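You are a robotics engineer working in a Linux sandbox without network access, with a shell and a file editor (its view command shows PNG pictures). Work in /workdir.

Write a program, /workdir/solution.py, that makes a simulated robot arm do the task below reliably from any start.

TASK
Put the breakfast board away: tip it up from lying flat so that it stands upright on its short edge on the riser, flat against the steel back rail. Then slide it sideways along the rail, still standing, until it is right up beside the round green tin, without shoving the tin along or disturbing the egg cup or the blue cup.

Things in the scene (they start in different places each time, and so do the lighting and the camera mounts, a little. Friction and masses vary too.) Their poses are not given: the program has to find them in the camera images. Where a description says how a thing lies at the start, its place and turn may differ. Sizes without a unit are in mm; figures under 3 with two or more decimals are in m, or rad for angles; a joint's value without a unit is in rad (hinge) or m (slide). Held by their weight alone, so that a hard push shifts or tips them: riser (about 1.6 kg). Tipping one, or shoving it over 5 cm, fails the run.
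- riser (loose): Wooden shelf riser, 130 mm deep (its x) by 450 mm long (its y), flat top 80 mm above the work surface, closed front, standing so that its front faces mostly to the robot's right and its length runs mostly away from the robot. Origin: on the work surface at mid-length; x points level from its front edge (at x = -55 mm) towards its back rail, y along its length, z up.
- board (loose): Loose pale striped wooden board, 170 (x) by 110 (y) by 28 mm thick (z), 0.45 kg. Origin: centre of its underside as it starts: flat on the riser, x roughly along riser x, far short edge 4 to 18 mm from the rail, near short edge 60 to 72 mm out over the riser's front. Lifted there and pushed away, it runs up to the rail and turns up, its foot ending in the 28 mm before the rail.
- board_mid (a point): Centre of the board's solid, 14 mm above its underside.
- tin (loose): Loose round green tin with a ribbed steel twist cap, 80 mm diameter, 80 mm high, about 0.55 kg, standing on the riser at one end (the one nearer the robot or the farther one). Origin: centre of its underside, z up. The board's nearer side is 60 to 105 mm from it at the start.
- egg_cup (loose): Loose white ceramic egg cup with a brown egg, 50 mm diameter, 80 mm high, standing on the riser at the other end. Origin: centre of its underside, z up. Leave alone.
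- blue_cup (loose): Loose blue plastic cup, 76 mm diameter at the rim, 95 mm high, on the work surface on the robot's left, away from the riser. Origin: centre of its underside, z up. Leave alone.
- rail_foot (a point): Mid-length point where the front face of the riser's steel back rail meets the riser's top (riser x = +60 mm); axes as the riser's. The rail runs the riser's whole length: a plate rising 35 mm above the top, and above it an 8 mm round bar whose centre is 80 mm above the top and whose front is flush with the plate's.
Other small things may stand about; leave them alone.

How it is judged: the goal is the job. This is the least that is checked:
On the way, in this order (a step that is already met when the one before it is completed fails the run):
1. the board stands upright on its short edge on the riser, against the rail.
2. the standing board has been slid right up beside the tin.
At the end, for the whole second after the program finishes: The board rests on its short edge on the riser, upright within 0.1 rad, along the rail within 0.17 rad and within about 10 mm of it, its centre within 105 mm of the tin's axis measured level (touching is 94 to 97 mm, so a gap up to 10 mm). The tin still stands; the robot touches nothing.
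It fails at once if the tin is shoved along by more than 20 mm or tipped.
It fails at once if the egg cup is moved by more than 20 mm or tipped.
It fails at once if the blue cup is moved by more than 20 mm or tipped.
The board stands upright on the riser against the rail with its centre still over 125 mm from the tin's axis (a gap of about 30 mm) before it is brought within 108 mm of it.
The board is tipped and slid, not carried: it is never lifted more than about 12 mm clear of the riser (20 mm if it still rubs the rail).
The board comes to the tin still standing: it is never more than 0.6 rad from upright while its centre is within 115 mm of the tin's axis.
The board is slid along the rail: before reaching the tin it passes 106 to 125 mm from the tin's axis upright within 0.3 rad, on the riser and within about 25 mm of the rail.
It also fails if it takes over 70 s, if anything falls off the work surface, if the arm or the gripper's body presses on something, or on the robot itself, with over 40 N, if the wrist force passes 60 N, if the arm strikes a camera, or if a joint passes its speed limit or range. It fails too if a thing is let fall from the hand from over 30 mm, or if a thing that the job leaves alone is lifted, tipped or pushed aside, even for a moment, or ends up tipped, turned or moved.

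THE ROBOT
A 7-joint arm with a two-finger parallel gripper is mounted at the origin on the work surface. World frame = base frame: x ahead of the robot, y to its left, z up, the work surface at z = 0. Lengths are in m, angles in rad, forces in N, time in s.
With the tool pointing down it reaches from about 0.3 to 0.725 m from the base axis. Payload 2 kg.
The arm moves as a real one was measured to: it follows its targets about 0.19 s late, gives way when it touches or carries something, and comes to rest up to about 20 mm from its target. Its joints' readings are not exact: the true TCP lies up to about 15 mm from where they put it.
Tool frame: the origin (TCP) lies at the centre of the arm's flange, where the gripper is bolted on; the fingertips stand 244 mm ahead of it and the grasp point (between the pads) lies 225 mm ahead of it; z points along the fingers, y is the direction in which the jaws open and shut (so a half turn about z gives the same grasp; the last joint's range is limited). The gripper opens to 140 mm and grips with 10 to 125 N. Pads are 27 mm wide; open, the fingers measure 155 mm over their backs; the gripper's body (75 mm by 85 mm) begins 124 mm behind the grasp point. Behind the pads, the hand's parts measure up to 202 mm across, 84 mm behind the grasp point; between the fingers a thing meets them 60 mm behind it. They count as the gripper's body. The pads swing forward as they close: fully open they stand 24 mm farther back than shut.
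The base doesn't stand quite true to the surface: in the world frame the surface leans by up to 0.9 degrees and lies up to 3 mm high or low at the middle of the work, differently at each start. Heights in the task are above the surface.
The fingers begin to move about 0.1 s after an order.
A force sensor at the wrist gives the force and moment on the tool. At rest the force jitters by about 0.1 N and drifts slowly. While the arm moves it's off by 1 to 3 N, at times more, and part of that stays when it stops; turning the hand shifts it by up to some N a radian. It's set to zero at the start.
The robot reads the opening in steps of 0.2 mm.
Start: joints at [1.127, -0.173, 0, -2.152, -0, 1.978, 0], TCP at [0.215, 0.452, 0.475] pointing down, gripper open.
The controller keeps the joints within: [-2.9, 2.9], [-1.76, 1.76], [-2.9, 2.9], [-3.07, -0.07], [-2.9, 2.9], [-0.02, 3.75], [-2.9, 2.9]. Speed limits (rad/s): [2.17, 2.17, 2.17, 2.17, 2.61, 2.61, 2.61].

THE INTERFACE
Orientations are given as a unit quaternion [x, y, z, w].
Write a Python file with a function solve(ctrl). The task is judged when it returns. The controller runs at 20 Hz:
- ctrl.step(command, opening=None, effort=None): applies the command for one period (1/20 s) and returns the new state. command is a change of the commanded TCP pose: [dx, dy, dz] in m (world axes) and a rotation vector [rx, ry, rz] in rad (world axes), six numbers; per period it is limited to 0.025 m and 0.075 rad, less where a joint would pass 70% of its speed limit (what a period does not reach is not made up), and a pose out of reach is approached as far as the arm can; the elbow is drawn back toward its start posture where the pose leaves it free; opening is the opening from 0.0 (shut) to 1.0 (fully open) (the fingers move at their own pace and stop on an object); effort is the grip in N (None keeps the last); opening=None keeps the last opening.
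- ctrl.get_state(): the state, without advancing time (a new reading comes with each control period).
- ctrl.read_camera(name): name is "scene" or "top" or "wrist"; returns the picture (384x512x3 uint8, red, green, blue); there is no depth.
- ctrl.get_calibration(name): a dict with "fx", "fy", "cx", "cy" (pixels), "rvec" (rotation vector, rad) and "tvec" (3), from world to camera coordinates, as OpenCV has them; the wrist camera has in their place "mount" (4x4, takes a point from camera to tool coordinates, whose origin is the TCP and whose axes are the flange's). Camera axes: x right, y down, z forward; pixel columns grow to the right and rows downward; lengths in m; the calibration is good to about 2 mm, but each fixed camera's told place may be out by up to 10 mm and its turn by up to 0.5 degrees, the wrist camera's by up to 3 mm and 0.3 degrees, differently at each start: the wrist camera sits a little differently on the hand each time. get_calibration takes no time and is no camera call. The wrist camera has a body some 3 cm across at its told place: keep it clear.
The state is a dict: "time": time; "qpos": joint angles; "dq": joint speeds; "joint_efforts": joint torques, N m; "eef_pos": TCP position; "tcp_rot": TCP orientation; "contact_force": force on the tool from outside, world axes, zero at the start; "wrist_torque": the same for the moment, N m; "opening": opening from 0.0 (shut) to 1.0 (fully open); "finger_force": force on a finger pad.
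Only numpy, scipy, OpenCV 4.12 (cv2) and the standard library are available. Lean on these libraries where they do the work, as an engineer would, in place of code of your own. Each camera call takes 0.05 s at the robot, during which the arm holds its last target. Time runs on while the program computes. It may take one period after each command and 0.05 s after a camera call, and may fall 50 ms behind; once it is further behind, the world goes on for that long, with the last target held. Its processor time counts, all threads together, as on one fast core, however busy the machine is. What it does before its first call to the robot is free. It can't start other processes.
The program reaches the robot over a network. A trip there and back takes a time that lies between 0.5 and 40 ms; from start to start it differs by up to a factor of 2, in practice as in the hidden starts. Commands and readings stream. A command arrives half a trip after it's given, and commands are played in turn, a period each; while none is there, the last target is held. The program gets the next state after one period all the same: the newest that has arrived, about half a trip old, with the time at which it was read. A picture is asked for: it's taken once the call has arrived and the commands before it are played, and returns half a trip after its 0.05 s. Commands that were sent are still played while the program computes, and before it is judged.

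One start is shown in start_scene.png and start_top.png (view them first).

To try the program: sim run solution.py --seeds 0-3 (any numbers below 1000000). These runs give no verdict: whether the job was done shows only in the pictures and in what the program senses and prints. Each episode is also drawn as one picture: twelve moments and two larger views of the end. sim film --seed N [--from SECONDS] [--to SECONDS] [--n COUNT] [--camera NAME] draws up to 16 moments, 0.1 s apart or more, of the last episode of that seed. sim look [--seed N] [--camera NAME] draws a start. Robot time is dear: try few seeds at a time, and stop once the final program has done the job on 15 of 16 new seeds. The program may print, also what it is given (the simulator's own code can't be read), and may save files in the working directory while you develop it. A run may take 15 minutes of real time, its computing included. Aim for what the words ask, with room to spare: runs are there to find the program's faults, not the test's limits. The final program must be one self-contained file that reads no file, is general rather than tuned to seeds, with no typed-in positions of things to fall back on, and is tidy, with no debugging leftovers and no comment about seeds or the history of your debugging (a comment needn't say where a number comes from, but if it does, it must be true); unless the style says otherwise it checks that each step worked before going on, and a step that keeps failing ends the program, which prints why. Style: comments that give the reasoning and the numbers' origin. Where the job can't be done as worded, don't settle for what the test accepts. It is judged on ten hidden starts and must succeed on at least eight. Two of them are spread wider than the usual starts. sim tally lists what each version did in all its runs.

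View /workdir/start_scene.png

View /workdir/start_top.png

```bash
cd /workdir; ls -la; sim --help; sim run --help; sim film --help; sim look --help; python3 -c "import numpy,scipy,cv2;print(numpy.__version__,scipy.__version__,cv2.__version__)"; nproc
```

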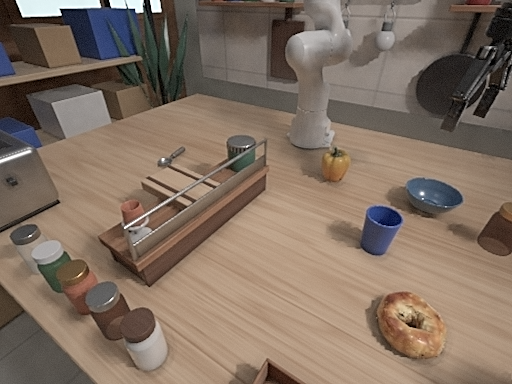

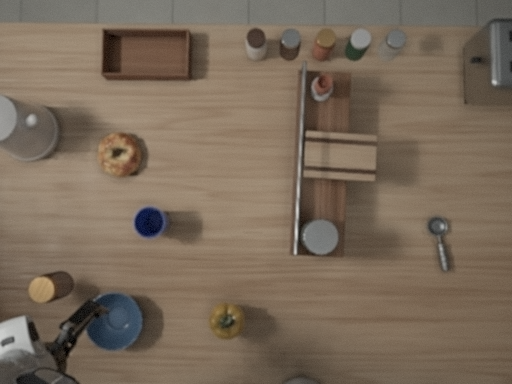

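```text
total 560
drwxr-xr-x  3 agent agent   4096 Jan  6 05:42 .
drwxr-xr-x 23 root  root    4096 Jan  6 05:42 ..
drwxr-xr-x  2 agent agent   4096 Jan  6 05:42 pics
-rw-r--r--  1 agent agent 305476 Jan  1  1970 start_scene.png
-rw-r--r--  1 agent agent 252117 Jan  1  1970 start_top.png
usage: sim [-h] {run,look,film,tally} ...

positional arguments:
  {run,look,film,tally}

options:
  -h, --help            show this help message and exit
usage: sim run [-h] [--seeds SEEDS] [--film] program

positional arguments:
  program

options:
  -h, --help     show this help message and exit
  --seeds SEEDS
  --film
usage: sim film [-h] [--seed SEED] [--from START] [--to STOP] [--n N]
                [--camera CAMERA]

options:
  -h, --help       show this help message and exit
  --seed SEED
  --from START
  --to STOP
  --n N
  --camera CAMERA
usage: sim look [-h] [--seed SEED] [--camera CAMERA]

options:
  -h, --help       show this help message and exit
  --seed SEED
  --camera CAMERA
2.3.5 1.16.1 4.12.0
4
```

```bash
cd /workdir; for s in 0 1 2 3; do sim look --seed $s; done; sim look --seed 0 --camera wrist; ls pics; sim tally
```

```text
picture: /workdir/pics/look_1.png
picture: /workdir/pics/look_2.png
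picture: /workdir/pics/look_3.png
picture: /workdir/pics/look_4.png
picture: /workdir/pics/look_5.png
look_1.png
look_2.png
look_3.png
look_4.png
look_5.png
no runs yet
```

```bash
cd /workdir; python3 -c "
import cv2
for i in range(1,6): print(cv2.imread(f'pics/look_{i}.png').shape)"
```

View /workdir/pics/look_1.png

View /workdir/pics/look_5.png

```text
(384, 512, 3)
(384, 512, 3)
(384, 512, 3)
(384, 512, 3)
(384, 512, 3)
```

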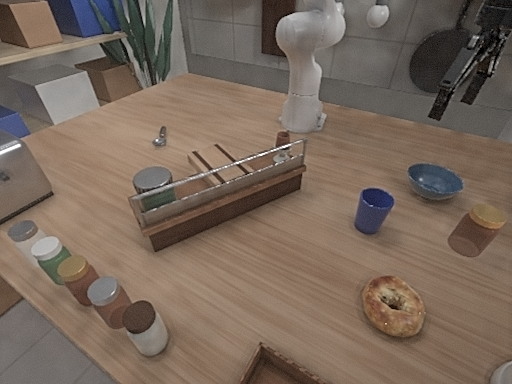

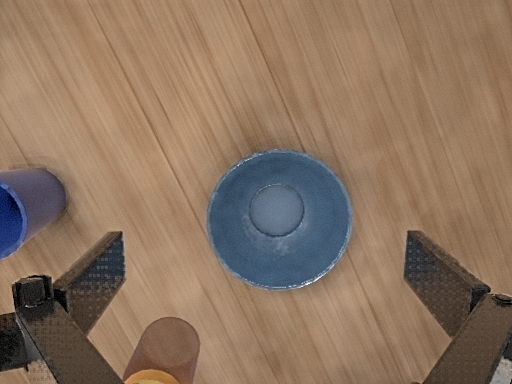

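```bash
cd /workdir; mkdir -p data; cat > probe0.py <<'E'
import numpy as np, cv2, pickle, os
def solve(ctrl):
    n=len([f for f in os.listdir('/workdir/data') if f.startswith('p0_')])
    d={'state':ctrl.get_state()}
    for c in ('top','scene','wrist'):
        d[c]=ctrl.read_camera(c); d[c+'_cal']=ctrl.get_calibration(c)
        print(c,d[c+'_cal'])
    print(d['state'])
    import time
    pickle.dump(d,open('/workdir/data/p0_%d_%d.pkl'%(n,int(d['top'].sum())%10000),'wb'))
E
time sim run probe0.py --seeds 0-1; ls data pics
```

```bash
cd /workdir; for s in $(seq 0 15); do p=$(sim look --seed $s --camera top | awk '{print $2}'); cp $p data/top_$s.png; done; python3 -c "
import cv2,numpy as np
im=[cv2.imread(f'data/top_{i}.png') for i in range(16)]
cv2.imwrite('m.png',np.vstack([np.hstack(im[i*4:i*4+4]) for i in range(4)]))"
```

```text
seed 0: ran (1.57 s)
  peaks (forces smoothed over 0.04 s; joint_speed as a share of its limit): {'wrist_N': 0.05, 'joint_speed': 0.0}
  printed:
    top {'fx': 489.1622419757146, 'fy': 489.1622419757146, 'cx': 265.2226066248933, 'cy': 187.13282840106208, 'rvec': array([ 2.16178015, -2.18456114,  0.08963409]), 'tvec': array([0.10162864, 0.55738899, 1.17776607])}
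    scene {'fx': 272.2325129802758, 'fy': 272.2325129802758, 'cx': 253.93168057595713, 'cy': 194.8327556089834, 'rvec': array([ 1.24004926,  2.20282358, -0.98880019]), 'tvec': array([ 0.17959623, -0.27670809,  1.11481722])}
    wrist {'fx': 423.03587009279676, 'fy': 423.03587009279676, 'cx': 257.2418583363031, 'cy': 193.32834416060302, 'mount': array([[ 9.01856329e-04,  9.72846940e-01,  2.31447657e-01,
            -7.73725697e-02],
           [-9.99999359e-01,  1.03569332e-03, -4.56756965e-04,
             4.66934629e-03],
           [-6.84063410e-04, -2.31447097e-01,  9.72847251e-01,
             2.06071698e-02],
           [ 0.00000000e+00,  0.00000000e+00,  0.00000000e+00,
             1.00000000e+00]])}
    {'time': 0.0, 'qpos': array([ 1.12699243e+00, -1.70589574e-01,  1.46059929e-05, -2.15259503e+00,
           -1.72306113e-07,  1.97839168e+00,  1.46150196e-05]), 'dq': array([-0.00373153, -0.00152703, -0.00311609, -0.00012822,  0.00200757,
            0.00563725,  0.0003797 ]), 'joint_efforts': array([ -0.1164321 , -26.45787994,  -0.29652146,  24.15233026,
             0.64154476,   2.61348949,  -0.02737848]), 'eef_pos': array([0.21478348, 0.45177876, 0.47326634]), 'tcp_rot': array([ 0.84539146,  0.53414419, -0.00152681,  0.00096628]), 'contact_force': array([0., 0., 0.]), 'wrist_torque': array([-0.00152784, -0.00098826, -0.00229811]), 'finger_force': 0.0, 'opening': 0.9999428571428571}
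seed 1: ran (1.57 s)
  peaks (forces smoothed over 0.04 s; joint_speed as a share of its limit): {'wrist_N': 0.05, 'joint_speed': 0.0}
  printed:
    top {'fx': 489.1622419757146, 'fy': 489.1622419757146, 'cx': 265.2226066248933, 'cy': 187.13282840106208, 'rvec': array([ 2.15353617, -2.19750715,  0.09034687]), 'tvec': array([0.12645861, 0.54751292, 1.19627009])}
    scene {'fx': 272.2325129802758, 'fy': 272.2325129802758, 'cx': 253.93168057595713, 'cy': 194.8327556089834, 'rvec': array([ 1.28002513,  2.12654446, -1.00832869]), 'tvec': array([ 0.14354299, -0.28158776,  1.09945215])}
    wrist {'fx': 423.03587009279676, 'fy': 423.03587009279676, 'cx': 257.2418583363031, 'cy': 193.32834416060302, 'mount': array([[ 9.01856329e-04,  9.72846940e-01,  2.31447657e-01,
            -7.73726471e-02],
           [-9.99999359e-01,  1.03569332e-03, -4.56756965e-04,
             4.67107054e-03],
           [-6.84063410e-04, -2.31447097e-01,  9.72847251e-01,
             2.06013720e-02],
           [ 0.00000000e+00,  0.00000000e+00,  0.00000000e+00,
             1.00000000e+00]])}
    {'time': 0.0, 'qpos': array([ 1.12700175e+00, -1.70537307e-01,  1.87863764e-06, -2.15258354e+00,
            2.37391651e-06,  1.97842335e+00, -3.77553218e-06]), 'dq': array([-0.00321143, -0.00014103,  0.0037497 ,  0.00338582,  0.00219485,
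            0.00319307,  0.00159575]), 'joint_efforts': array([ -0.31377252, -26.05304864,  -0.51376322,  24.25513571,
             0.65754709,   2.65478563,  -0.02675144]), 'eef_pos': array([0.21479058, 0.45178962, 0.47324839]), 'tcp_rot': array([ 0.84538767,  0.53415017, -0.00153187,  0.00096679]), 'contact_force': array([0., 0., 0.]), 'wrist_torque': array([ 0.0022678 , -0.00518863,  0.00153511]), 'finger_force': 0.0, 'opening': 0.9999428571428571}
2 run
data:
p0_0_6900.pkl
p0_0_875.pkl

pics:
look_1.png
look_2.png
look_3.png
look_4.png
look_5.png

real	0m3.929s
user	0m0.044s
sys	0m0.003s
```

View /workdir/m.png

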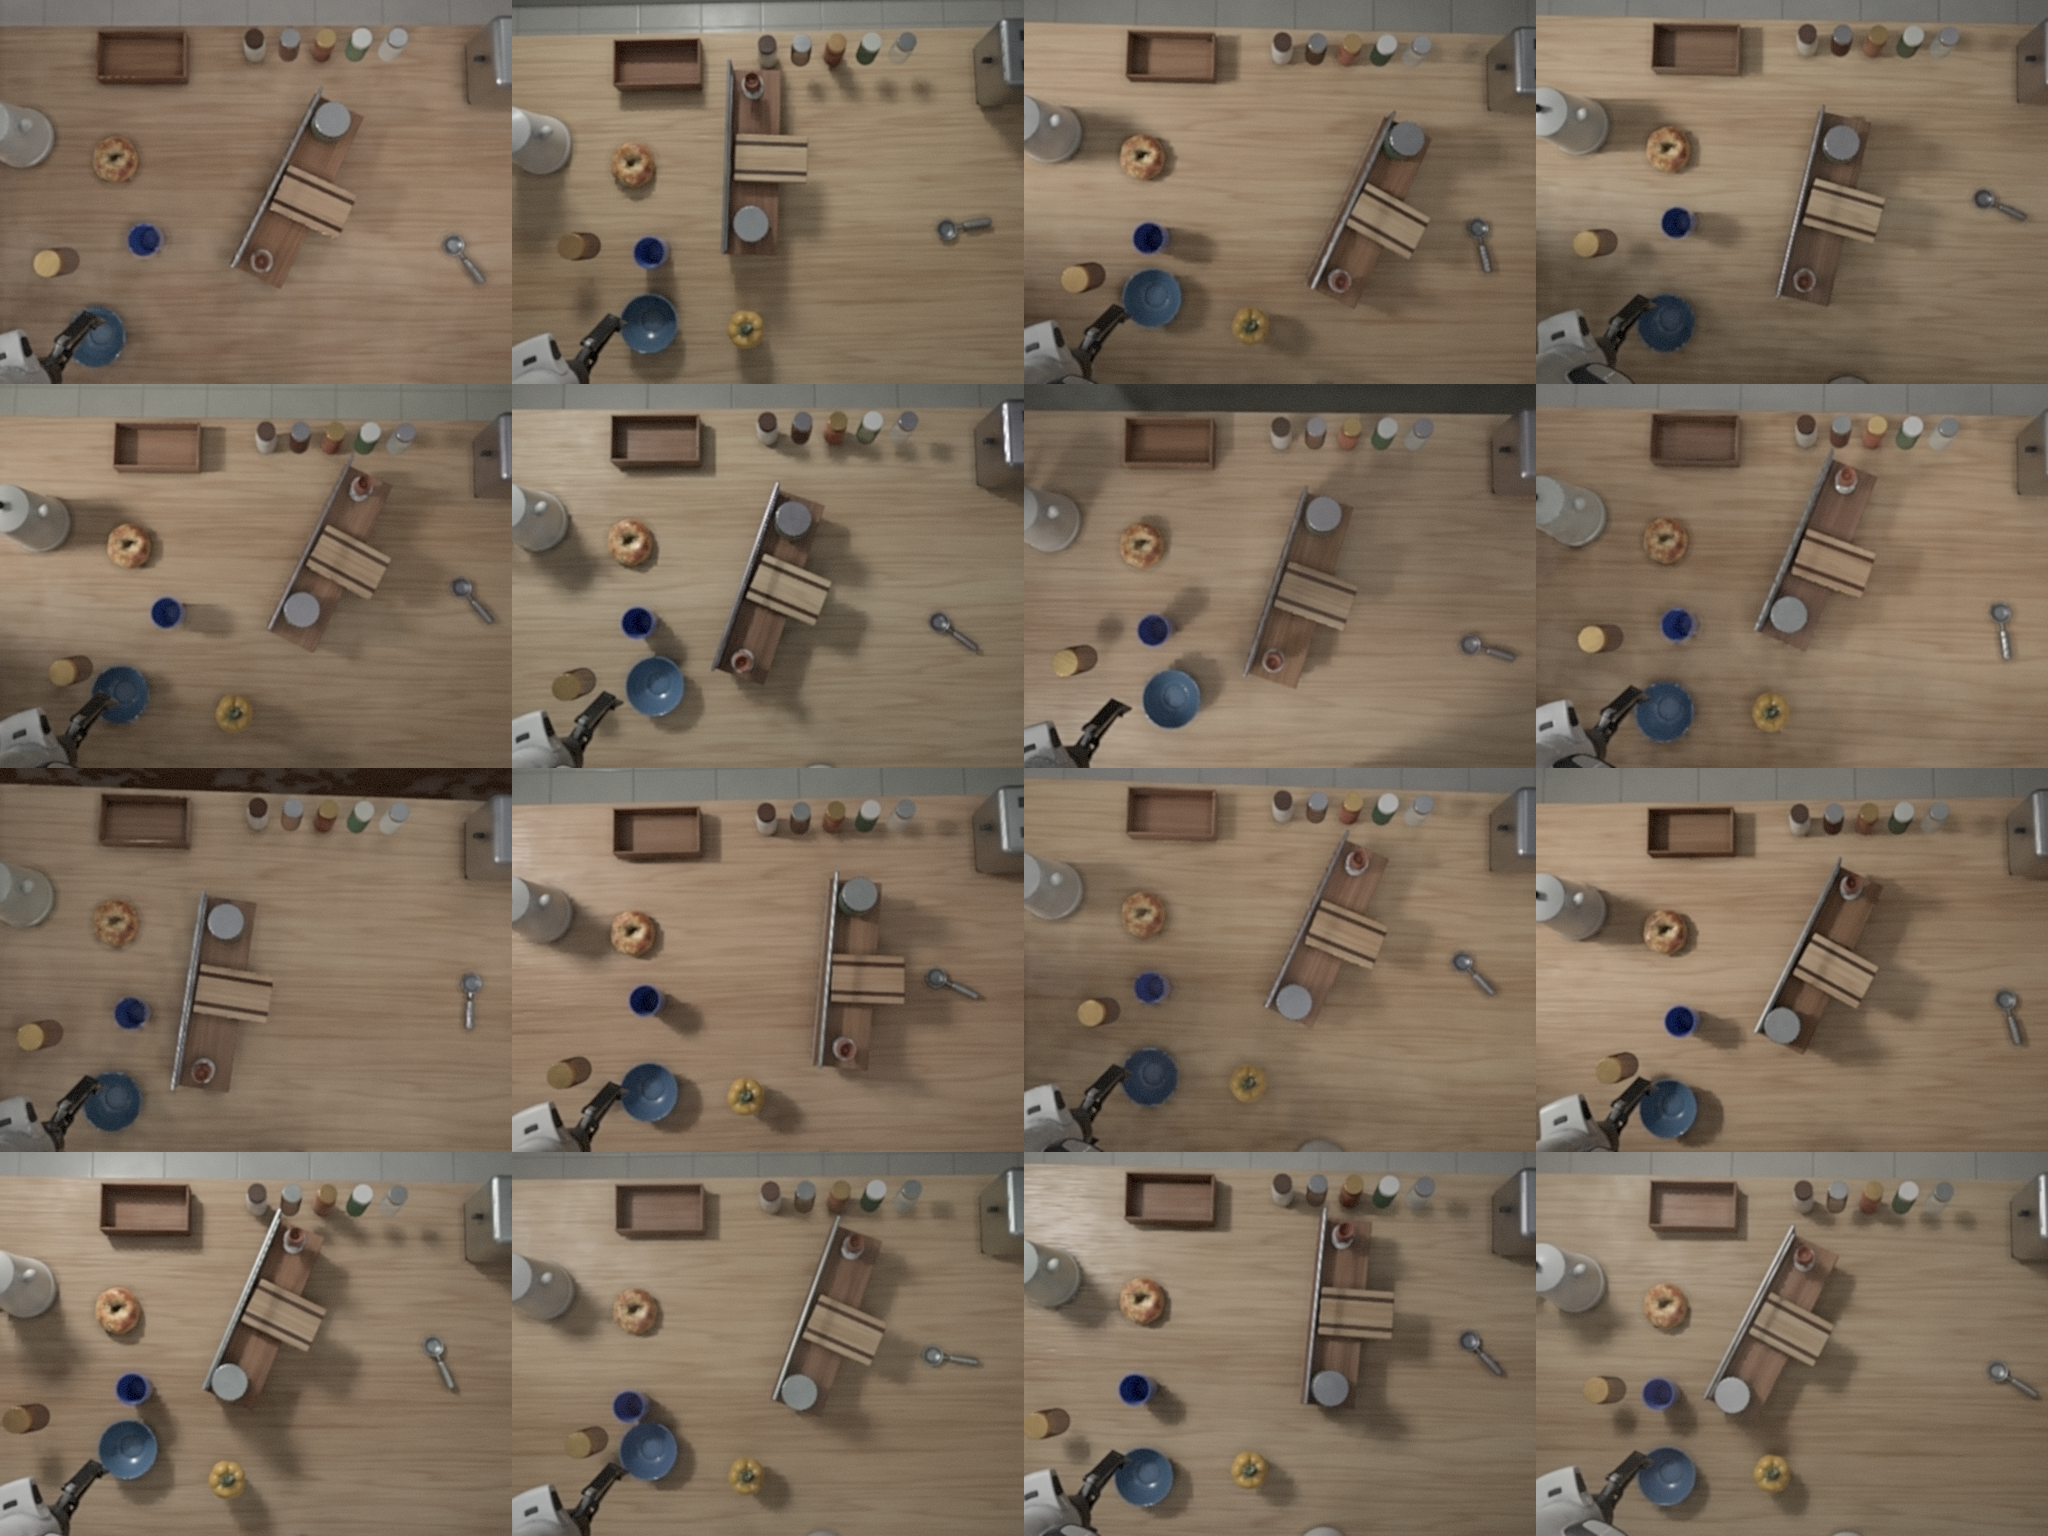

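```bash
cd /workdir; cat > t.py <<'E'
import pickle,cv2,numpy as np,glob
out=[]
for f in sorted(glob.glob('data/p0_*')):
    d=pickle.load(open(f,'rb'));c=d['top_cal']
    K=np.array([[c['fx'],0,c['cx']],[0,c['fy'],c['cy']],[0,0,1]]);R=cv2.Rodrigues(c['rvec'])[0]
    print(f,-R.T@c['tvec'])
    s=d['scene_cal'];print(-cv2.Rodrigues(s['rvec'])[0].T@s['tvec'])
    H=K@np.c_[R@[0,-.0007,0],R@[-.0007,0,0],R@[.85,.25,.108]+c['tvec']]
    out.append(cv2.warpPerspective(d['top'],H,(800,900),flags=cv2.WARP_INVERSE_MAP|cv2.INTER_CUBIC)[...,::-1])
cv2.imwrite('m.png',np.hstack(out))
E
python3 t.py
```

View /workdir/m.png

```text
data/p0_0_6900.pkl [0.44465393 0.11231679 1.2395532 ]
[0.98550072 0.34494425 0.46743246]
data/p0_0_875.pkl [0.45202994 0.08900379 1.22306624]
[0.97528415 0.36047073 0.52011661]
```

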